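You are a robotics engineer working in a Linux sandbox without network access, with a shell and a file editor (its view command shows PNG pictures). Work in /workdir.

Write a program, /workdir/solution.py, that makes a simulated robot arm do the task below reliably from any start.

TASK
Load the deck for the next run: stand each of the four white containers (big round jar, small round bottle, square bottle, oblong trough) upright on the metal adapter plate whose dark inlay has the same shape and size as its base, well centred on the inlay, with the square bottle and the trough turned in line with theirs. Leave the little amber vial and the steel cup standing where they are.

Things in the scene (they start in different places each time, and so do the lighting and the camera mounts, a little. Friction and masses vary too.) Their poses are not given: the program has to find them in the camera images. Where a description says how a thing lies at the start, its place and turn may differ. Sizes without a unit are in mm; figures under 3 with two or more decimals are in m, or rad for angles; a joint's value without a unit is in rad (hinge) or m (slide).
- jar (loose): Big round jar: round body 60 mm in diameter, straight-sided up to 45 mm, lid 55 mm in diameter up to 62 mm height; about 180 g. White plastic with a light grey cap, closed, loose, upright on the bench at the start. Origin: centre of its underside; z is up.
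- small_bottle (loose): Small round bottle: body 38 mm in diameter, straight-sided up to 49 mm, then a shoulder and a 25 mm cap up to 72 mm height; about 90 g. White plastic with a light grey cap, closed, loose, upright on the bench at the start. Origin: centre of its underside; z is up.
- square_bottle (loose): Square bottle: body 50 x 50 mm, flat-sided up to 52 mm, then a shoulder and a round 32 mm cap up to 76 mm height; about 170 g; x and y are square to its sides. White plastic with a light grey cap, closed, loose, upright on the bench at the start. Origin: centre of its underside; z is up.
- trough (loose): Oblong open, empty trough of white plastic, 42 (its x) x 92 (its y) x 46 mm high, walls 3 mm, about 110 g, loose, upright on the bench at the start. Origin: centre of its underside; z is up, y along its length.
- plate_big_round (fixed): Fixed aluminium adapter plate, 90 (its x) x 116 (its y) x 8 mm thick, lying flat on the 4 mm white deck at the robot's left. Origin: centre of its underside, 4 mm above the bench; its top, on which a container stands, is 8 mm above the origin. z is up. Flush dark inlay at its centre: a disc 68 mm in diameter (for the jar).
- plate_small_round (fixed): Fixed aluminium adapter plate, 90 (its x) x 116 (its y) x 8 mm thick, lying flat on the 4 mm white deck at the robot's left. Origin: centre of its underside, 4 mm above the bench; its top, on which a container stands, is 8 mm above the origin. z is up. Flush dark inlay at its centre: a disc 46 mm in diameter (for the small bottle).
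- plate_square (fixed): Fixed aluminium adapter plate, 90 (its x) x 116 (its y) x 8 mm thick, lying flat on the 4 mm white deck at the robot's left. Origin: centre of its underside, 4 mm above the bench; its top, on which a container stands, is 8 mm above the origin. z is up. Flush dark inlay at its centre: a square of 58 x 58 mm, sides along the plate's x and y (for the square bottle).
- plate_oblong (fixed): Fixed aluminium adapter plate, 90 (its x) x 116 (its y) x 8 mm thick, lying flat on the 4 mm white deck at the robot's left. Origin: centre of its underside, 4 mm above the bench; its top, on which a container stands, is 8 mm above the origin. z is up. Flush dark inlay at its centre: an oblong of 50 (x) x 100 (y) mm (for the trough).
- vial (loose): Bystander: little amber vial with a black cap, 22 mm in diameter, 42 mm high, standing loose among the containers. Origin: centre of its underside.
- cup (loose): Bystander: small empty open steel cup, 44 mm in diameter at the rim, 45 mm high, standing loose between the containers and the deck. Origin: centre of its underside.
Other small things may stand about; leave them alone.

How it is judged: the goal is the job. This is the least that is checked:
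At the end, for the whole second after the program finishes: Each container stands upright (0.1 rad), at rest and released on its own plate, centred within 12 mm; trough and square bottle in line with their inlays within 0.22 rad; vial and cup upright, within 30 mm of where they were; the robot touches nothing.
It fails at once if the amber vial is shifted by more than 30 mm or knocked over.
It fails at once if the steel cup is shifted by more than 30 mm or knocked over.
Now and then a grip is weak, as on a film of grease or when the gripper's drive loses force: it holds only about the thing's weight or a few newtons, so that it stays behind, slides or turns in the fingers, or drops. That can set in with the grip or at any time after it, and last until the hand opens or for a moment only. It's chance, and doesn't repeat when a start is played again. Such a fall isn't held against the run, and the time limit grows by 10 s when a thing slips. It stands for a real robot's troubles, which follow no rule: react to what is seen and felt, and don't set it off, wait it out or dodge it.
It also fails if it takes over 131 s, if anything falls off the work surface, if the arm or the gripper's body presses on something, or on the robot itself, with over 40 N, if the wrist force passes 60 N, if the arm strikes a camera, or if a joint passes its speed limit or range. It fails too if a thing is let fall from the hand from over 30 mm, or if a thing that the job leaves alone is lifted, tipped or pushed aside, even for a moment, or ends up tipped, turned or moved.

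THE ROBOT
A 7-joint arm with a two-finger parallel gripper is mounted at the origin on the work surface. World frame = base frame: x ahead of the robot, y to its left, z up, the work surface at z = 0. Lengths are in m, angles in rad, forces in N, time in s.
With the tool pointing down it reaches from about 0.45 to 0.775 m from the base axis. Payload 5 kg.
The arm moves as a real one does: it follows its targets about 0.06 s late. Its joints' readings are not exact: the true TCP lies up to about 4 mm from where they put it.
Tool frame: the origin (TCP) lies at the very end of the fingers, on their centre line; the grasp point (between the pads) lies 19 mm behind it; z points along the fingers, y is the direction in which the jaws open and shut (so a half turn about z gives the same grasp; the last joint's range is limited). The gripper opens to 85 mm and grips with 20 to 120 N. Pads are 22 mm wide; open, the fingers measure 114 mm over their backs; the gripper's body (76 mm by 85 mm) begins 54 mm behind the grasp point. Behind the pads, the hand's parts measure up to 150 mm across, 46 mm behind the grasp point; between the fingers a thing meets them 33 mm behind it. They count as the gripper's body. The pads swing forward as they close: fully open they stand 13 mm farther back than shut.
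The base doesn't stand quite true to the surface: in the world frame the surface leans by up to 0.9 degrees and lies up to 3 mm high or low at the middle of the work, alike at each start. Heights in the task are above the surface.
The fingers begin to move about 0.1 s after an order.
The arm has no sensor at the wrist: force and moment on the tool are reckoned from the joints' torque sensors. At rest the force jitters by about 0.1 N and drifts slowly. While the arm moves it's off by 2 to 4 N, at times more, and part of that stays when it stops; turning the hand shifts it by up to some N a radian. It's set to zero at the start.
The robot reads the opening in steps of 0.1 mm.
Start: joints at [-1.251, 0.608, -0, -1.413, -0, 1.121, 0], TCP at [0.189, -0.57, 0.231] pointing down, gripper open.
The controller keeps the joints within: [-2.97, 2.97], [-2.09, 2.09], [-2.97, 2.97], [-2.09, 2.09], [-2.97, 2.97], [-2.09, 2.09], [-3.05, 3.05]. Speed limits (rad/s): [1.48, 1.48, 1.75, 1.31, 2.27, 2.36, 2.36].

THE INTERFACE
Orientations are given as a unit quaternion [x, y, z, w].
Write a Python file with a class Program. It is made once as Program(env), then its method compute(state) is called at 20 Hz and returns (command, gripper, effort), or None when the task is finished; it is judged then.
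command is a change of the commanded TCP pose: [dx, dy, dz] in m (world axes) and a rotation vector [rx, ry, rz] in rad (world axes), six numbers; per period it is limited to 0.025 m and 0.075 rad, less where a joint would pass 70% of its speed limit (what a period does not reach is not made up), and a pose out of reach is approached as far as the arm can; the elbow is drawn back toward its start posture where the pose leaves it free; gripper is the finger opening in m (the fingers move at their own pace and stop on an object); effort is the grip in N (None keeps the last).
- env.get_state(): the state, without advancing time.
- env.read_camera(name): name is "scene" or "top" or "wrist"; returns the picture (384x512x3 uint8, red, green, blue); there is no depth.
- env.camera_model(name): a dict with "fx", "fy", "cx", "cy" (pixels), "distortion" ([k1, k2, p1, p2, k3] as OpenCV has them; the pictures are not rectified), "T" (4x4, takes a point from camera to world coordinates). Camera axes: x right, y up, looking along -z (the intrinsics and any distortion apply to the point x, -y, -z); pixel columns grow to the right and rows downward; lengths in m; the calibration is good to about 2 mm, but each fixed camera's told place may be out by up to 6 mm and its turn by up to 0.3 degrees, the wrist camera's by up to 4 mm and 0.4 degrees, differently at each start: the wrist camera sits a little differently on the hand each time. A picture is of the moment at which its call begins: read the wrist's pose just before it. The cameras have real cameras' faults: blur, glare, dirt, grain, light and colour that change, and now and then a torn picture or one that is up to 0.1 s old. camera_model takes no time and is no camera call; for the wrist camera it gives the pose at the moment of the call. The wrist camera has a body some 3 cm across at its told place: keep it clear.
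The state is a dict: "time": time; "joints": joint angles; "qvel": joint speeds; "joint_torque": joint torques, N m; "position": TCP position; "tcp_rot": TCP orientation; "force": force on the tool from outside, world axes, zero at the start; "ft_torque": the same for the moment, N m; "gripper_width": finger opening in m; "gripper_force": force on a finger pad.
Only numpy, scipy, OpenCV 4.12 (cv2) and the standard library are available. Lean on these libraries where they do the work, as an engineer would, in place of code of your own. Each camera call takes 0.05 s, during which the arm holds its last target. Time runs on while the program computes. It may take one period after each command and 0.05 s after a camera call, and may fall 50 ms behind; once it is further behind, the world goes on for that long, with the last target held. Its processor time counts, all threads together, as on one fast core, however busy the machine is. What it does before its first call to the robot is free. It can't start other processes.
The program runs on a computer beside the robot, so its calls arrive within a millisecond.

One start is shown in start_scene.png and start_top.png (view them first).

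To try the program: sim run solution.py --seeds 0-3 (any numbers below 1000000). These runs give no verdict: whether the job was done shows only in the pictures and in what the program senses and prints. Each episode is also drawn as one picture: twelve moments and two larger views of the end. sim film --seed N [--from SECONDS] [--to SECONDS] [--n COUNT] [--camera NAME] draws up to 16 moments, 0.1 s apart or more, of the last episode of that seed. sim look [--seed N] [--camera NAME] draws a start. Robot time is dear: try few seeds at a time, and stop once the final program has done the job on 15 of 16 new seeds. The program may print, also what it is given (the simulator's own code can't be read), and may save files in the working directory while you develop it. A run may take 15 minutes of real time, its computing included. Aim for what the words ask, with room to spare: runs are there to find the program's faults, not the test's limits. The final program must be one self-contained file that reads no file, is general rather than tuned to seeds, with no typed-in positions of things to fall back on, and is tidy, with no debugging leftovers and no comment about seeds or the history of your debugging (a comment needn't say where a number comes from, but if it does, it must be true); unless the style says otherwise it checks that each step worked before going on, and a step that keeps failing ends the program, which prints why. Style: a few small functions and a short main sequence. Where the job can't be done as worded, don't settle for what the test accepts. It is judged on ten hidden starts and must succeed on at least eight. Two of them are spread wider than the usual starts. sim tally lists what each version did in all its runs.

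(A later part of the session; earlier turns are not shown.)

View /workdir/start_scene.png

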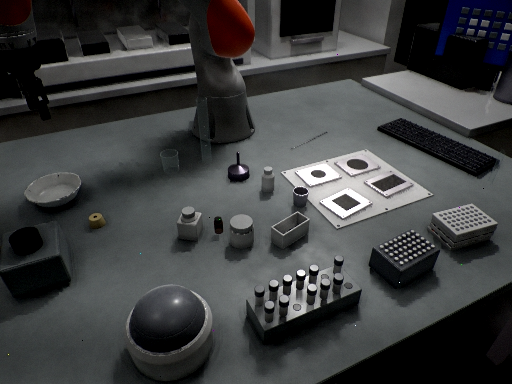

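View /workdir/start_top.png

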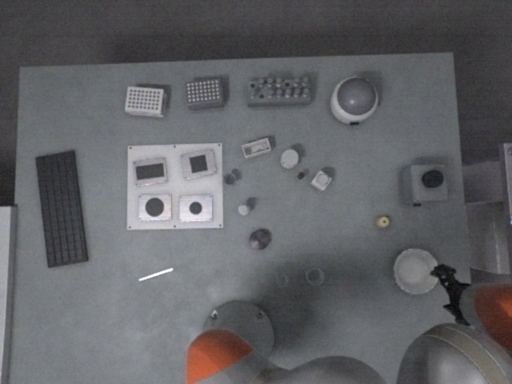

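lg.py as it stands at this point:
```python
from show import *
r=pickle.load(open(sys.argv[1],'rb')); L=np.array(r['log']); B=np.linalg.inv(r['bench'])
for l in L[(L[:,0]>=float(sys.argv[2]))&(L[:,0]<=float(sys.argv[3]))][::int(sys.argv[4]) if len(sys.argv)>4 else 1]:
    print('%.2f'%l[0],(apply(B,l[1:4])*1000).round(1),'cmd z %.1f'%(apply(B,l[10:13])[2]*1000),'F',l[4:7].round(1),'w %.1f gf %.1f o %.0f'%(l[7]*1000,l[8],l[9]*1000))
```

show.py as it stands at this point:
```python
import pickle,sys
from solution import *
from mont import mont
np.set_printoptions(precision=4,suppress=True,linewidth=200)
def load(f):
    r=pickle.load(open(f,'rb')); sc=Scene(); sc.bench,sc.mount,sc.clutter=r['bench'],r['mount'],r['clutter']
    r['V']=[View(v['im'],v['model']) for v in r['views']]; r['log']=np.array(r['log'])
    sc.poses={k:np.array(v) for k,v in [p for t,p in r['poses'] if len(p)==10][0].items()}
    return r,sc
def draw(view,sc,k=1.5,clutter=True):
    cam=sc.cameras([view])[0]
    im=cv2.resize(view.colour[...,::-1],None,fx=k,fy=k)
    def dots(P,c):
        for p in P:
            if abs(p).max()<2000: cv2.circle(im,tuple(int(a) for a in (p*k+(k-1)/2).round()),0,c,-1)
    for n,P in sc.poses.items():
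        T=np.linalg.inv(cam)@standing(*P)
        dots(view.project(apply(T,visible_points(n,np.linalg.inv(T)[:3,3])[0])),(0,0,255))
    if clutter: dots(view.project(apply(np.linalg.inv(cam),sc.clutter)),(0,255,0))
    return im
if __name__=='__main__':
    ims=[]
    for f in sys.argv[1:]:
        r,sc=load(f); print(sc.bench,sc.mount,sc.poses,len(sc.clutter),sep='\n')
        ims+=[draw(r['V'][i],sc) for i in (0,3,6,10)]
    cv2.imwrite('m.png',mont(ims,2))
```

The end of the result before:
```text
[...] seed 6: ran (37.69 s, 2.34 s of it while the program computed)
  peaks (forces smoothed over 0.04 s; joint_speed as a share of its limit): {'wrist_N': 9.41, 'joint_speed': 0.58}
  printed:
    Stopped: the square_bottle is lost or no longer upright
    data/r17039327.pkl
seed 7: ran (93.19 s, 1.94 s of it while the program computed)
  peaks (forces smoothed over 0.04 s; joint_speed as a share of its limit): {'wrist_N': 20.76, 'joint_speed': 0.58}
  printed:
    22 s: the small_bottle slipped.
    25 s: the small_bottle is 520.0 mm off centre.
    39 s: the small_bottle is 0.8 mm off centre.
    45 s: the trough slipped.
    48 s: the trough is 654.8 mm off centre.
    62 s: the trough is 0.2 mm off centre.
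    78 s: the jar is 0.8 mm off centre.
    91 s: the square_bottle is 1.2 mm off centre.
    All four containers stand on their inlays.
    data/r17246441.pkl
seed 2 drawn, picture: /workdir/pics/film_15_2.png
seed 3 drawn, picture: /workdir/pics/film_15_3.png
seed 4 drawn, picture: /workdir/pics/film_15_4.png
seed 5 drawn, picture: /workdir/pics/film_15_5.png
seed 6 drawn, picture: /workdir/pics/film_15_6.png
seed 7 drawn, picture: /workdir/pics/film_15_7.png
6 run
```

View /workdir/pics/film_15_6.png

```bash
cd /workdir; python3 lg.py data/r17039327.pkl 20 32 2; echo; python3 lg.py data/r17246441.pkl 21 24.5;echo;  python3 lg.py data/r17246441.pkl 44 46; python3 -c "
from show import *
r,sc=load('data/r17039327.pkl')
cv2.imwrite('m.png',mont([draw(v,sc,1) for v in r['V'][11:]],3))"
```

View /workdir/m.png

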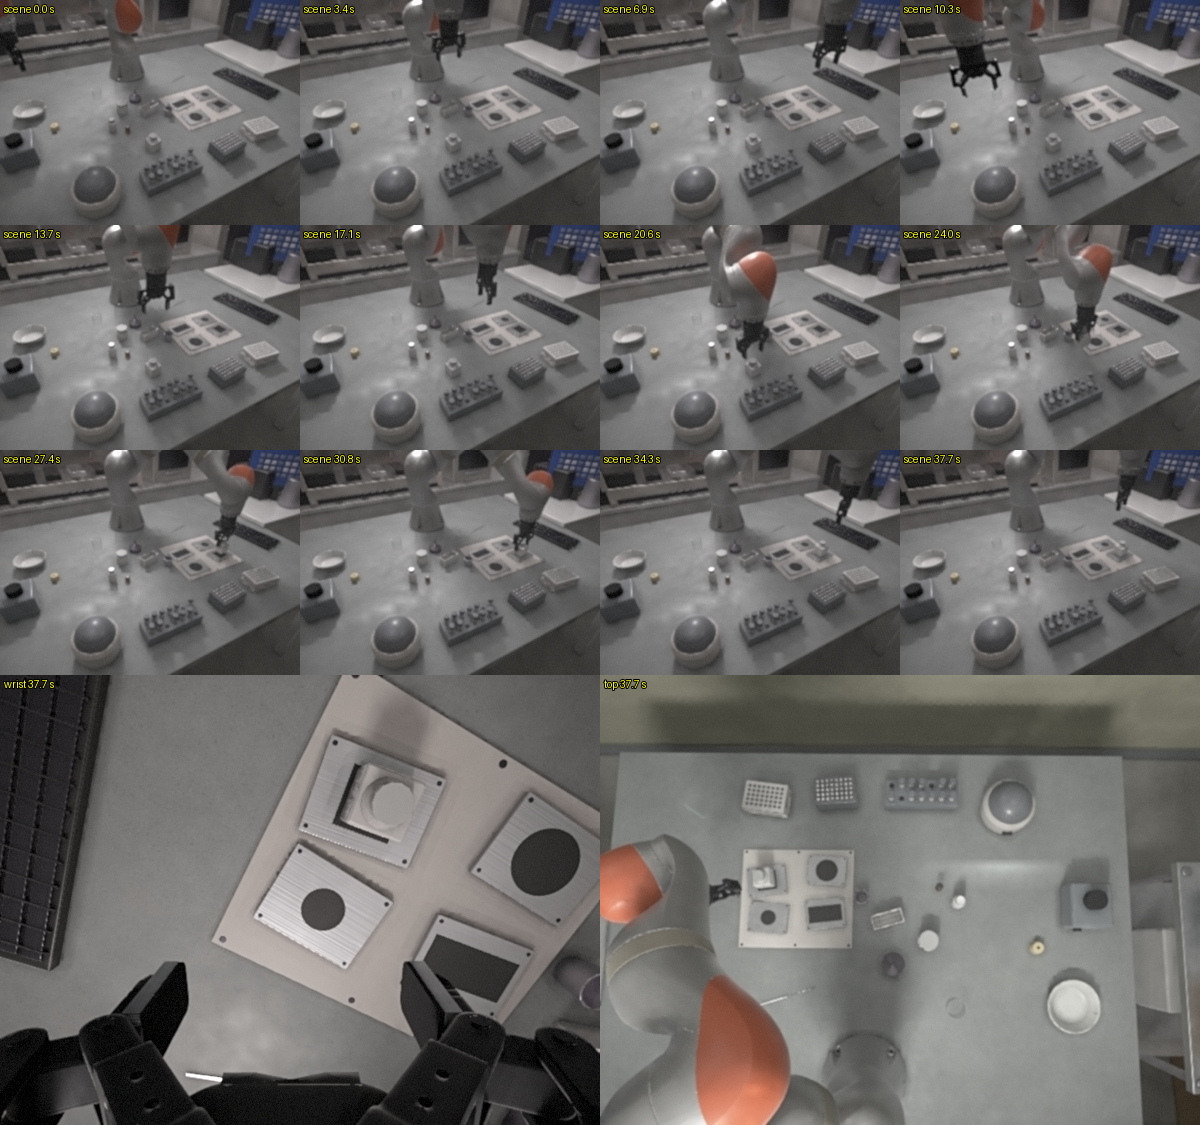

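```text
20.02 [ 687.8 -160.1  127.1] cmd z 113.3 F [-6.2 -1.1  0.9] w 72.8 gf 0.0 o 70
20.12 [ 687.2 -159.9  113.6] cmd z 102.2 F [-5.8 -1.4  0.7] w 70.0 gf 0.0 o 70
20.23 [ 686.7 -159.7  102.6] cmd z 100.0 F [-6.2 -1.8 -0.8] w 70.0 gf 0.0 o 70
20.32 [ 686.6 -159.6   99.7] cmd z 100.0 F [-6.6 -1.9  0.7] w 70.0 gf 0.0 o 70
20.43 [ 686.8 -159.7   99.9] cmd z 100.0 F [-6.7 -1.8  1.2] w 70.0 gf 0.0 o 70
20.52 [ 686.8 -159.7   99.8] cmd z 96.1 F [-6.7 -2.1  2. ] w 70.0 gf 0.0 o 70
20.62 [ 686.9 -159.7   96.1] cmd z 88.3 F [-6.2 -2.7  1.9] w 70.0 gf 0.0 o 70
20.73 [ 686.9 -159.7   88.5] cmd z 80.5 F [-6.2 -1.7  0.3] w 70.0 gf 0.0 o 70
20.82 [ 686.8 -159.7   80.7] cmd z 72.8 F [-6.1 -1.3  0.7] w 70.0 gf 0.0 o 70
20.93 [ 686.8 -159.7   72.9] cmd z 65.0 F [-6.4 -1.8 -0.4] w 70.0 gf 0.0 o 70
21.02 [ 686.8 -159.7   65.1] cmd z 57.2 F [-6.8 -2.2 -0. ] w 70.0 gf 0.0 o 70
21.12 [ 686.8 -159.7   57.3] cmd z 49.4 F [-5.  -2.7  0.1] w 70.0 gf 0.0 o 70
21.23 [ 686.8 -159.7   49.5] cmd z 41.6 F [-5.5 -1.7 -0.1] w 70.0 gf 0.0 o 70
21.32 [ 686.8 -159.7   41.7] cmd z 33.8 F [-5.2 -2.1  0.3] w 70.0 gf 0.0 o 70
21.43 [ 686.8 -159.7   33.9] cmd z 27.3 F [-6.6 -1.9  1.5] w 70.0 gf 0.0 o 70
21.52 [ 686.6 -159.7   27.6] cmd z 26.0 F [-6.9 -1.3  0.1] w 70.0 gf 0.0 o 70
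21.62 [ 686.6 -159.7   25.9] cmd z 26.0 F [-6.1 -1.3  0.5] w 70.0 gf 0.0 o 0
21.73 [ 686.8 -159.7   26. ] cmd z 26.0 F [-6.1 -1.4  0.9] w 70.0 gf 0.0 o 0
21.82 [ 686.8 -159.7   26. ] cmd z 26.0 F [-5.9 -1.5  0.6] w 57.0 gf 0.0 o 0
21.93 [ 687.  -159.7   26.3] cmd z 26.0 F [-6.3 -1.   6.3] w 49.0 gf 64.1 o 0
22.02 [ 687.  -159.8   26.3] cmd z 27.0 F [-6.6 -1.3  6.5] w 49.0 gf 64.4 o 0
22.12 [ 686.7 -159.7   27. ] cmd z 31.8 F [-6.9 -1.5 -2.5] w 49.0 gf 63.3 o 0
22.23 [ 686.5 -159.6   31.5] cmd z 40.3 F [-6.6 -1.7 -2.3] w 49.0 gf 63.3 o 0
22.32 [ 686.6 -159.6   40.1] cmd z 51.8 F [-7.3 -0.9 -3.1] w 49.0 gf 63.3 o 0
22.43 [ 686.7 -159.7   51.4] cmd z 63.2 F [-6.1 -2.4 -2.8] w 49.0 gf 63.3 o 0
22.52 [ 686.7 -159.7   62.9] cmd z 74.7 F [-6.9 -1.2 -3.2] w 49.0 gf 63.3 o 0
22.62 [ 686.7 -159.6   74.2] cmd z 83.3 F [-6.3 -1.2 -3.3] w 49.0 gf 63.3 o 0
22.73 [ 686.8 -159.7   83. ] cmd z 88.0 F [-6.1 -1.  -2.9] w 49.0 gf 63.3 o 0
22.82 [ 686.8 -159.7   87.8] cmd z 89.0 F [-6.3 -0.9 -1.5] w 49.0 gf 63.3 o 0
22.93 [ 686.1 -158.2   88.9] cmd z 89.0 F [-6.  -3.1 -1.8] w 49.0 gf 63.3 o 0
23.02 [ 683.3 -151.5   88.9] cmd z 89.0 F [-5.7 -3.9 -1.7] w 49.0 gf 63.3 o 0
23.12 [ 678.2 -139.2   88.8] cmd z 89.0 F [-5.1 -3.5 -2.9] w 49.0 gf 63.3 o 0
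23.23 [ 671.  -123.    88.9] cmd z 89.0 F [-5.7 -2.8 -0.9] w 49.0 gf 63.3 o 0
23.32 [ 663.3 -106.7   88.9] cmd z 89.0 F [-6.  -2.7 -2.5] w 49.0 gf 63.3 o 0
23.43 [655.8 -90.5  88.9] cmd z 89.0 F [-6.2 -1.6 -1.5] w 49.0 gf 63.3 o 0
23.52 [649.1 -73.9  88.9] cmd z 89.0 F [-6.4 -2.6 -2.7] w 49.0 gf 63.3 o 0
23.62 [644.1 -56.8  88.9] cmd z 89.0 F [-6.6 -3.1 -0.7] w 49.0 gf 63.3 o 0
23.73 [641.3 -39.1  88.9] cmd z 89.0 F [-7.8 -2.2 -2.3] w 49.0 gf 63.3 o 0
23.82 [640.3 -21.2  88.9] cmd z 89.0 F [-6.3 -0.9 -2.7] w 49.0 gf 63.3 o 0
23.93 [639.8  -3.3  88.9] cmd z 89.0 F [-5.7 -3.2 -2.9] w 49.0 gf 63.3 o 0
24.02 [639.   14.5  88.9] cmd z 89.0 F [-4.4 -2.  -1.4] w 49.0 gf 63.3 o 0
24.12 [636.7  32.3  88.9] cmd z 89.0 F [-5.7 -2.5 -2. ] w 49.0 gf 63.3 o 0
24.23 [632.4  49.6  88.9] cmd z 89.0 F [-6.5 -2.4 -2.5] w 49.0 gf 63.3 o 0
24.32 [626.4  66.5  88.9] cmd z 89.0 F [-4.7 -1.7 -2.5] w 49.0 gf 63.3 o 0
24.43 [620.   83.2  88.9] cmd z 89.0 F [-6.5 -3.4 -2. ] w 49.0 gf 63.3 o 0
24.52 [614.7 100.3  88.9] cmd z 89.0 F [-6.4 -1.7 -2.4] w 49.0 gf 63.3 o 0
24.62 [611.6 117.9  88.9] cmd z 89.0 F [-6.1 -1.8 -1.7] w 49.0 gf 63.3 o 0
24.73 [610.4 135.7  88.9] cmd z 89.0 F [-7.6 -2.4 -1.9] w 49.0 gf 63.3 o 0
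24.82 [610.1 153.6  88.9] cmd z 89.0 F [-6.9 -2.7 -0.7] w 49.0 gf 63.3 o 0
24.93 [610.  171.6  88.9] cmd z 89.0 F [-5.6 -1.8 -1.2] w 49.0 gf 63.3 o 0
25.02 [609.9 189.4  88.9] cmd z 89.0 F [-6.2 -2.1 -2.1] w 49.0 gf 63.3 o 0
25.12 [609.4 207.3  88.9] cmd z 89.0 F [-5.8 -1.6 -1.6] w 49.0 gf 63.3 o 0
25.23 [607.9 225.1  88.9] cmd z 89.0 F [-6.1 -1.7 -0.8] w 49.0 gf 63.3 o 0
25.32 [604.3 242.7  88.9] cmd z 89.0 F [-5.2 -1.5 -1.6] w 49.0 gf 63.3 o 0
25.43 [598.5 259.6  88.9] cmd z 89.0 F [-4.8 -0.8 -1.7] w 49.0 gf 63.3 o 0
25.52 [591.  275.8  88.9] cmd z 89.0 F [-4.9 -1.5 -3.2] w 49.0 gf 63.3 o 0
25.62 [583.2 290.3  88.9] cmd z 89.0 F [-6.2 -0.3 -2.8] w 49.0 gf 63.3 o 0
25.73 [578.1 299.5  88.9] cmd z 89.0 F [-6.8 -1.  -2.4] w 49.0 gf 63.3 o 0
25.82 [575.8 303.6  88.9] cmd z 89.0 F [-5.8 -1.2 -2.1] w 49.0 gf 63.3 o 0
25.93 [575.7 303.7  88.9] cmd z 89.0 F [-5.4 -2.5 -2.2] w 49.0 gf 63.3 o 0
26.02 [575.8 303.6  88.7] cmd z 85.4 F [-5.5 -2.4 -1.1] w 49.0 gf 63.3 o 0
26.12 [575.9 303.7  85.3] cmd z 78.2 F [-5.6 -2.  -1.2] w 49.0 gf 63.3 o 0
26.23 [575.8 303.6  78.3] cmd z 72.2 F [-5.6 -1.  -1.8] w 49.0 gf 63.3 o 0
26.32 [575.7 303.6  72.4] cmd z 70.9 F [-6.5 -2.3 -2.6] w 49.0 gf 63.3 o 0
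26.43 [575.7 303.5  70.6] cmd z 70.2 F [-5.6 -2.3 -1.4] w 49.0 gf 63.3 o 0
26.52 [575.8 303.6  70.1] cmd z 69.4 F [-5.9 -2.3 -1.4] w 49.0 gf 63.3 o 0
26.62 [575.8 303.6  69.3] cmd z 68.6 F [-6.  -1.8 -1.1] w 49.0 gf 63.3 o 0
26.73 [575.8 303.6  68.5] cmd z 67.8 F [-5.6 -2.1 -1.1] w 49.0 gf 63.3 o 0
26.82 [575.8 303.6  67.8] cmd z 67.0 F [-5.7 -1.8 -1.3] w 49.0 gf 63.3 o 0
26.93 [575.8 303.6  66.9] cmd z 66.3 F [-6.2 -1.8 -1. ] w 49.0 gf 63.3 o 0
27.02 [575.8 303.6  66.2] cmd z 65.5 F [-5.9 -2.2 -1.2] w 49.0 gf 63.3 o 0
27.12 [575.8 303.6  65.3] cmd z 64.7 F [-6.1 -2.5 -1.4] w 49.0 gf 63.3 o 0
27.23 [575.8 303.6  64.6] cmd z 63.9 F [-5.9 -2.3 -1.1] w 49.0 gf 63.3 o 0
27.32 [575.8 303.6  63.8] cmd z 63.1 F [-5.9 -2.2 -0.6] w 49.0 gf 63.3 o 0
27.43 [575.8 303.6  63. ] cmd z 62.3 F [-5.8 -2.2 -0.9] w 49.0 gf 63.3 o 0
27.52 [575.8 303.6  62.2] cmd z 61.5 F [-5.6 -2.  -0.9] w 49.0 gf 63.3 o 0
27.62 [575.8 303.6  61.4] cmd z 60.7 F [-5.6 -1.7 -0.8] w 49.0 gf 63.3 o 0
27.73 [575.8 303.6  60.6] cmd z 59.9 F [-6.  -1.7 -1.2] w 49.0 gf 63.3 o 0
27.82 [575.8 303.6  59.8] cmd z 59.1 F [-6.6 -1.7 -1.3] w 49.0 gf 63.3 o 0
27.93 [575.8 303.6  59.1] cmd z 58.3 F [-6.6 -2.1 -1.4] w 49.0 gf 63.3 o 0
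28.02 [575.8 303.6  58.3] cmd z 57.6 F [-6.1 -1.9 -1.4] w 49.0 gf 63.3 o 0
28.12 [575.8 303.6  57.5] cmd z 56.8 F [-6.5 -2.4 -1.4] w 49.0 gf 63.3 o 0
28.23 [575.8 303.6  56.7] cmd z 56.0 F [-6.1 -2.  -1.4] w 49.0 gf 63.3 o 0
28.32 [575.8 303.6  55.9] cmd z 55.2 F [-6.1 -1.4 -1.2] w 49.0 gf 63.3 o 0
28.43 [575.8 303.6  55.1] cmd z 54.4 F [-5.9 -1.4 -2. ] w 49.0 gf 63.3 o 0
28.52 [575.8 303.6  54.3] cmd z 53.6 F [-5.9 -1.5 -2. ] w 49.0 gf 63.3 o 0
28.62 [575.8 303.6  53.5] cmd z 52.8 F [-5.7 -2.2 -2.1] w 49.0 gf 63.3 o 0
28.73 [575.8 303.6  52.7] cmd z 52.0 F [-6.  -2.4 -2.7] w 49.0 gf 63.3 o 0
28.82 [575.8 303.6  51.9] cmd z 51.2 F [-5.8 -2.6 -2.2] w 49.0 gf 63.3 o 0
28.93 [575.8 303.6  51.1] cmd z 50.4 F [-6.3 -2.6 -2.5] w 49.0 gf 63.3 o 0
29.02 [575.8 303.6  50.4] cmd z 49.7 F [-6.1 -2.5 -2.3] w 49.0 gf 63.3 o 0
29.12 [575.8 303.6  49.6] cmd z 48.9 F [-6.2 -3.1 -2.4] w 49.0 gf 63.3 o 0
29.23 [575.8 303.6  48.8] cmd z 48.1 F [-5.9 -3.2 -2.3] w 49.0 gf 63.3 o 0
29.32 [575.8 303.6  48. ] cmd z 47.3 F [-6.4 -2.6 -2.3] w 49.0 gf 63.3 o 0
29.43 [575.8 303.6  47.2] cmd z 46.5 F [-6.4 -2.5 -2.1] w 49.0 gf 63.3 o 0
29.52 [575.8 303.6  46.4] cmd z 45.7 F [-6.2 -2.5 -2.3] w 49.0 gf 63.3 o 0
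29.62 [575.8 303.6  45.6] cmd z 44.9 F [-5.5 -2.1 -2.7] w 49.0 gf 63.3 o 0
29.73 [575.8 303.6  44.8] cmd z 44.1 F [-5.5 -2.6 -2.3] w 49.0 gf 63.3 o 0
29.82 [575.8 303.6  44. ] cmd z 43.3 F [-5.9 -2.5 -1.8] w 49.0 gf 63.3 o 0
29.93 [575.8 303.6  43.2] cmd z 42.5 F [-6.5 -2.  -1.6] w 49.0 gf 63.3 o 0
30.02 [575.8 303.6  42.4] cmd z 41.7 F [-6.3 -1.5 -1.1] w 49.0 gf 63.3 o 0
30.12 [575.8 303.6  41.6] cmd z 41.0 F [-6.4 -1.5 -1.4] w 49.0 gf 63.3 o 0
30.23 [575.8 303.6  40.9] cmd z 40.2 F [-6.4 -1.8 -1.6] w 49.0 gf 63.3 o 0
30.32 [575.8 303.6  40.1] cmd z 39.4 F [-6.1 -2.3 -1.9] w 49.0 gf 63.3 o 0
30.43 [575.9 303.7  39.8] cmd z 40.1 F [-7.2 -2.7  6.1] w 49.0 gf 64.4 o 70
30.52 [575.8 303.6  40. ] cmd z 40.1 F [-6.4 -2.1 -1.4] w 49.0 gf 63.3 o 70
30.62 [575.9 303.7  40.1] cmd z 40.1 F [-6.2 -2.   0.4] w 62.0 gf 0.0 o 70
30.73 [575.9 303.7  40.1] cmd z 40.1 F [-6.3 -1.9  0.5] w 70.0 gf 0.0 o 70
30.82 [575.9 303.6  40.1] cmd z 42.9 F [-6.2 -2.1  0.5] w 70.0 gf 0.0 o 70
30.93 [575.6 303.5  43.1] cmd z 56.8 F [-6.4 -2.6 -1.5] w 70.0 gf 0.0 o 70
31.02 [575.6 303.5  56.6] cmd z 81.7 F [-6.3 -1.  -2.4] w 70.0 gf 0.0 o 70
31.12 [575.6 303.5  81.4] cmd z 112.3 F [-6.9 -1.8 -3.1] w 70.0 gf 0.0 o 70
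31.23 [576.1 303.8 111.3] cmd z 131.7 F [-6.6 -2.8  2.5] w 70.0 gf 0.0 o 70
31.32 [576.2 303.8 131.2] cmd z 140.0 F [-6.3 -1.   2.8] w 70.0 gf 0.0 o 70
31.43 [576.2 303.8 139.7] cmd z 140.0 F [-6.5 -1.5  1.3] w 70.0 gf 0.0 o 70
31.52 [576.  303.7 140.2] cmd z 140.0 F [-7.1 -1.7 -0.6] w 70.0 gf 0.0 o 70
31.62 [575.9 303.7 140. ] cmd z 141.6 F [-7.1 -1.6 -0.8] w 70.0 gf 0.0 o 85
31.82 [575.2 301.4 141.7] cmd z 149.9 F [-6.8  0.  -2.2] w 70.0 gf 0.0 o 85
31.93 [573.4 291.8 149.7] cmd z 164.7 F [-6.9  0.3 -1.5] w 82.2 gf 0.0 o 85

21.04 [ 649.3 -176.1   76.7] cmd z 68.7 F [-3.3  1.  -0.2] w 58.1 gf 0.0 o 58
21.09 [ 649.4 -176.1   72.8] cmd z 64.8 F [-3.4  1.3 -0.1] w 58.1 gf 0.0 o 58
21.14 [ 649.3 -176.1   68.9] cmd z 60.9 F [-2.8  0.4  1. ] w 58.1 gf 0.0 o 58
21.19 [ 649.3 -176.1   65. ] cmd z 57.0 F [-2.1  0.5  1.9] w 58.1 gf 0.0 o 58
21.24 [ 649.4 -176.1   61.1] cmd z 53.1 F [-2.1  0.6  0.7] w 58.1 gf 0.0 o 58
21.29 [ 649.4 -176.1   57.2] cmd z 49.2 F [-2.5  1.2  0.5] w 58.1 gf 0.0 o 58
21.34 [ 649.3 -176.1   53.2] cmd z 45.3 F [-2.3  1.2  0.1] w 58.1 gf 0.0 o 58
21.39 [ 649.3 -176.1   49.3] cmd z 41.4 F [-1.5  0.9  0.8] w 58.1 gf 0.0 o 58
21.44 [ 649.3 -176.1   45.4] cmd z 37.4 F [-2.   1.4  1.2] w 58.1 gf 0.0 o 58
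21.49 [ 649.4 -176.2   41.5] cmd z 33.5 F [-2.3  1.6  0.6] w 58.1 gf 0.0 o 58
21.54 [ 649.3 -176.1   37.6] cmd z 29.6 F [-1.9  1.8  0.2] w 58.1 gf 0.0 o 58
21.59 [ 649.4 -176.1   33.7] cmd z 25.7 F [-1.8  1.8 -0.3] w 58.1 gf 0.0 o 58
21.64 [ 649.3 -176.1   29.8] cmd z 23.1 F [-2.3  1.6 -0.2] w 58.1 gf 0.0 o 58
21.69 [ 649.3 -176.1   26.1] cmd z 21.8 F [-1.9  1.9 -0.9] w 58.1 gf 0.0 o 58
21.74 [ 649.2 -176.1   23.4] cmd z 21.8 F [-1.8  1.4 -0.8] w 58.1 gf 0.0 o 58
21.79 [ 649.1 -176.1   22. ] cmd z 21.8 F [-1.6  1.4 -0.8] w 58.1 gf 0.0 o 58
21.84 [ 649.2 -176.1   21.7] cmd z 21.8 F [-1.4  1.4 -0. ] w 58.1 gf 0.0 o 0
21.89 [ 649.3 -176.1   21.7] cmd z 21.8 F [-1.4  1.4  0.3] w 58.1 gf 0.0 o 0
21.94 [ 649.3 -176.1   21.8] cmd z 21.8 F [-1.2  1.5  0.1] w 58.1 gf 0.0 o 0
21.99 [ 649.3 -176.1   21.8] cmd z 21.8 F [-1.3  1.5 -0. ] w 52.2 gf 0.0 o 0
22.04 [ 649.3 -176.1   21.8] cmd z 21.8 F [-1.3  1.4  0.2] w 44.8 gf 0.0 o 0
22.09 [ 649.3 -176.1   21.8] cmd z 21.8 F [-3.9  0.5 12.1] w 37.3 gf 16.9 o 0
22.14 [ 649.5 -176.2   22.1] cmd z 21.8 F [-2.4  1.4  6.1] w 36.3 gf 59.3 o 0
22.19 [ 649.5 -176.2   22.1] cmd z 21.8 F [-2.1  1.4  7.1] w 36.3 gf 59.3 o 0
22.24 [ 649.5 -176.2   22.1] cmd z 22.8 F [-2.1  1.4  7.1] w 36.3 gf 59.3 o 0
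22.29 [ 649.4 -176.2   22.2] cmd z 24.7 F [-0.8  0.6 -1. ] w 36.3 gf 59.4 o 0
22.34 [ 649.3 -176.1   23. ] cmd z 27.6 F [-1.5  0.9 -2.1] w 36.3 gf 59.0 o 0
22.39 [ 649.1 -176.1   24.7] cmd z 27.6 F [-1.2  0.7 -1.9] w 37.3 gf 9.4 o 0
22.44 [ 649.3 -176.1   26.9] cmd z 27.6 F [-1.2  1.2  1.5] w 37.3 gf 4.6 o 0
22.49 [ 649.5 -176.1   27.7] cmd z 27.6 F [-1.   1.  -0.1] w 37.3 gf 4.0 o 0
22.54 [ 649.4 -176.1   27.7] cmd z 27.6 F [-1.1  1.3  0. ] w 37.3 gf 3.8 o 0
22.59 [ 649.4 -176.1   27.7] cmd z 27.6 F [-1.   1.5  0.1] w 37.3 gf 3.8 o 0
22.64 [ 649.4 -176.1   27.7] cmd z 27.6 F [-0.9  1.6  0.2] w 37.3 gf 3.8 o 0
22.69 [ 649.4 -176.1   27.7] cmd z 27.6 F [-0.8  1.6  0.2] w 37.3 gf 3.8 o 0
22.74 [ 649.4 -176.1   27.7] cmd z 27.6 F [-0.8  1.5  0.2] w 37.3 gf 3.8 o 0
22.79 [ 649.4 -176.1   27.7] cmd z 27.6 F [-1.   1.6  0.3] w 37.3 gf 3.8 o 0
22.84 [ 649.4 -176.1   27.7] cmd z 27.6 F [-0.7  1.5  0.1] w 37.3 gf 3.8 o 0
22.89 [ 649.4 -176.1   27.7] cmd z 27.5 F [-0.8  1.7  0.1] w 37.3 gf 3.8 o 0
22.94 [ 649.4 -176.1   27.6] cmd z 27.2 F [-1.   1.5  0.3] w 37.3 gf 3.8 o 0
22.99 [ 649.4 -176.1   27.5] cmd z 26.9 F [-1.   1.6  0.6] w 37.3 gf 3.8 o 0
23.04 [ 649.4 -176.1   27.3] cmd z 26.5 F [-0.9  1.6  0.4] w 37.3 gf 3.9 o 0
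23.09 [ 649.4 -176.1   26.9] cmd z 26.1 F [-1.2  1.6  0.8] w 37.3 gf 3.9 o 0
23.14 [ 649.3 -176.1   26.5] cmd z 25.7 F [-1.3  1.8  0.6] w 37.3 gf 4.0 o 0
23.19 [ 649.4 -176.1   26.1] cmd z 25.3 F [-1.2  2.   0.4] w 37.3 gf 3.9 o 0
23.24 [ 649.4 -176.1   25.7] cmd z 24.9 F [-1.1  1.8  0.2] w 37.3 gf 3.9 o 0
23.29 [ 649.3 -176.1   25.3] cmd z 24.5 F [-1.1  1.4 -0. ] w 37.3 gf 3.9 o 0
23.34 [ 649.4 -176.1   24.9] cmd z 24.1 F [-0.9  1.6 -0.1] w 37.3 gf 3.8 o 0
23.39 [ 649.4 -176.1   24.6] cmd z 23.7 F [-1.7  1.7 -0.1] w 37.3 gf 3.8 o 0
23.44 [ 649.4 -176.1   24.1] cmd z 23.3 F [-1.9  1.7 -0.2] w 37.3 gf 3.8 o 0
23.49 [ 649.4 -176.1   23.8] cmd z 22.9 F [-2.1  1.8 -0.4] w 37.3 gf 3.8 o 0
23.54 [ 649.3 -176.1   23.4] cmd z 22.5 F [-2.3  1.9 -0.6] w 37.3 gf 3.9 o 0
23.59 [ 649.3 -176.1   23. ] cmd z 22.1 F [-1.9  2.  -0.6] w 37.3 gf 3.9 o 0
23.64 [ 649.4 -176.1   22.6] cmd z 21.7 F [-1.8  2.1 -0.6] w 37.3 gf 3.9 o 0
23.69 [ 649.3 -176.1   22.2] cmd z 21.3 F [-1.4  1.9 -0.8] w 37.5 gf 3.8 o 0
23.74 [ 649.3 -176.1   21.8] cmd z 20.9 F [-0.9  1.8 -0.5] w 37.5 gf 3.9 o 0
23.79 [ 649.3 -176.1   21.4] cmd z 20.6 F [-1.1  1.8 -0.5] w 37.5 gf 3.8 o 0
23.84 [ 649.4 -176.1   21. ] cmd z 20.2 F [-1.1  1.7 -0.8] w 37.5 gf 3.8 o 0
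23.89 [ 649.3 -176.1   20.6] cmd z 19.8 F [-1.1  1.8 -0.8] w 37.5 gf 3.9 o 0
23.94 [ 649.3 -176.1   20.2] cmd z 19.4 F [-1.3  1.8 -1. ] w 37.5 gf 3.9 o 0
23.99 [ 649.4 -176.    19.8] cmd z 19.0 F [-1.6  1.8 -1. ] w 37.5 gf 3.8 o 0
24.04 [ 649.4 -176.1   19.4] cmd z 18.6 F [-2.1  1.5 -1.2] w 37.5 gf 3.8 o 0
24.09 [ 649.3 -176.1   19. ] cmd z 18.2 F [-1.9  1.7 -0.9] w 37.5 gf 3.9 o 0
24.14 [ 649.3 -176.1   18.6] cmd z 17.9 F [-1.9  1.7 -0.9] w 37.5 gf 3.9 o 0
24.19 [ 649.3 -176.1   18.3] cmd z 17.8 F [-1.4  2.  -0.8] w 37.5 gf 3.9 o 0
24.24 [ 649.3 -176.1   18. ] cmd z 17.8 F [-1.8  1.9 -0.6] w 37.5 gf 3.9 o 58
24.29 [ 649.3 -176.1   17.9] cmd z 17.8 F [-1.9  2.2 -0.6] w 37.5 gf 3.8 o 58
24.34 [ 649.4 -176.1   17.9] cmd z 17.8 F [-1.9  2.2 -0.7] w 37.5 gf 3.8 o 58
24.39 [ 649.4 -176.1   17.8] cmd z 17.8 F [-2.   1.8 -1. ] w 43.4 gf 0.0 o 58
24.44 [ 649.3 -176.1   17.8] cmd z 17.8 F [-2.   1.8 -1. ] w 50.6 gf 0.0 o 58
24.49 [ 649.4 -176.1   17.9] cmd z 17.8 F [-2.   1.7 -1. ] w 57.2 gf 0.0 o 58

44.04 [ 613.6 -359.6   50.3] cmd z 42.5 F [-0.  -0.8  0.5] w 62.0 gf 0.0 o 62
44.09 [ 613.6 -359.6   46.5] cmd z 38.7 F [ 0.4 -1.5  1. ] w 62.0 gf 0.0 o 62
44.14 [ 613.6 -359.6   42.7] cmd z 34.8 F [ 0.2 -1.3  0.7] w 62.0 gf 0.0 o 62
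44.19 [ 613.6 -359.6   38.8] cmd z 31.0 F [ 0.6 -1.3  0.9] w 62.0 gf 0.0 o 62
44.24 [ 613.6 -359.6   35. ] cmd z 27.2 F [ 0.9 -1.2  0.3] w 62.0 gf 0.0 o 62
44.29 [ 613.6 -359.7   31.2] cmd z 23.3 F [ 1.4 -1.8  1.1] w 62.0 gf 0.0 o 62
44.34 [ 613.6 -359.7   27.3] cmd z 19.5 F [ 0.8 -1.5  1.5] w 62.0 gf 0.0 o 62
44.39 [ 613.6 -359.6   23.5] cmd z 17.0 F [ 0.5 -1.9  1.3] w 62.0 gf 0.0 o 62
44.44 [ 613.5 -359.6   19.9] cmd z 15.7 F [ 0.1 -1.1 -0.2] w 62.0 gf 0.0 o 62
44.49 [ 613.5 -359.6   17.2] cmd z 15.7 F [ 0.3 -1.1 -0.5] w 62.0 gf 0.0 o 62
44.54 [ 613.5 -359.5   15.8] cmd z 15.7 F [ 0.5 -1.5 -0.7] w 62.0 gf 0.0 o 62
44.59 [ 613.5 -359.5   15.5] cmd z 15.7 F [ 0.4 -1.5 -0.1] w 62.0 gf 0.0 o 0
44.64 [ 613.6 -359.6   15.6] cmd z 15.7 F [ 0.2 -1.5  0.1] w 62.0 gf 0.0 o 0
44.69 [ 613.6 -359.6   15.7] cmd z 15.7 F [ 0.1 -1.5 -0.1] w 62.0 gf 0.0 o 0
44.74 [ 613.6 -359.6   15.7] cmd z 15.7 F [ 0.2 -1.6 -0.2] w 56.2 gf 0.0 o 0
44.79 [ 613.6 -359.6   15.7] cmd z 15.7 F [ 0.3 -1.4 -0. ] w 48.8 gf 0.0 o 0
44.84 [ 613.6 -359.6   15.7] cmd z 15.7 F [-7.   1.3 34.1] w 41.6 gf 29.9 o 0
44.89 [ 613.7 -359.7   15.9] cmd z 15.7 F [ 0.6 -2.   3.5] w 41.2 gf 62.2 o 0
44.94 [ 613.7 -359.7   15.9] cmd z 15.7 F [ 0.4 -1.9  4.3] w 41.2 gf 62.5 o 0
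44.99 [ 613.7 -359.7   15.9] cmd z 16.7 F [ 0.4 -2.   4.2] w 41.2 gf 62.5 o 0
45.04 [ 613.7 -359.7   16.1] cmd z 18.6 F [ 0.3 -1.7 -2. ] w 41.2 gf 61.8 o 0
45.09 [ 613.5 -359.6   16.8] cmd z 18.6 F [-0.  -1.7 -2.1] w 41.6 gf 26.7 o 0
45.14 [ 613.6 -359.6   18.2] cmd z 18.6 F [-0.4 -1.7 -0. ] w 41.9 gf 4.6 o 0
45.19 [ 613.7 -359.6   18.7] cmd z 18.6 F [-0.2 -1.5 -0.8] w 41.9 gf 2.2 o 0
45.24 [ 613.6 -359.6   18.7] cmd z 18.6 F [ 0.2 -1.8 -1.1] w 42.0 gf 1.9 o 0
45.29 [ 613.7 -359.6   18.7] cmd z 18.6 F [ 0.1 -1.7 -1. ] w 42.0 gf 1.9 o 0
45.34 [ 613.6 -359.6   18.7] cmd z 18.6 F [ 0.2 -1.6 -1.2] w 42.0 gf 1.9 o 0
45.39 [ 613.6 -359.6   18.7] cmd z 18.6 F [ 0.2 -1.8 -0.9] w 42.0 gf 1.9 o 0
45.44 [ 613.6 -359.7   18.7] cmd z 18.6 F [ 0.2 -1.9 -0.9] w 42.0 gf 1.9 o 0
45.49 [ 613.6 -359.7   18.7] cmd z 18.6 F [ 0.3 -1.6 -1. ] w 42.0 gf 1.9 o 0
45.54 [ 613.6 -359.6   18.7] cmd z 18.6 F [ 0.2 -1.7 -1.1] w 42.0 gf 1.9 o 0
45.59 [ 613.6 -359.7   18.7] cmd z 18.5 F [ 0.4 -1.8 -1.1] w 42.0 gf 1.9 o 0
45.64 [ 613.6 -359.6   18.7] cmd z 18.3 F [ 0.4 -1.8 -1. ] w 42.0 gf 1.9 o 0
45.69 [ 613.6 -359.6   18.6] cmd z 17.9 F [ 0.3 -1.5 -0.9] w 42.0 gf 1.9 o 0
45.74 [ 613.6 -359.6   18.3] cmd z 17.5 F [ 0.3 -1.3 -1.2] w 42.0 gf 1.9 o 0
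45.79 [ 613.6 -359.7   17.9] cmd z 17.1 F [ 0.2 -1.4 -0.9] w 42.0 gf 1.9 o 0
45.84 [ 613.6 -359.6   17.6] cmd z 16.7 F [ 0.4 -1.9 -0.4] w 42.0 gf 1.9 o 0
45.89 [ 613.6 -359.6   17.2] cmd z 16.3 F [ 0.3 -1.7 -0.1] w 42.0 gf 1.9 o 0
45.94 [ 613.6 -359.6   16.8] cmd z 15.9 F [ 0.4 -1.9 -0.5] w 42.0 gf 1.9 o 0
45.99 [ 613.6 -359.6   16.4] cmd z 15.6 F [ 0.2 -1.9 -0.3] w 42.0 gf 1.9 o 0
```

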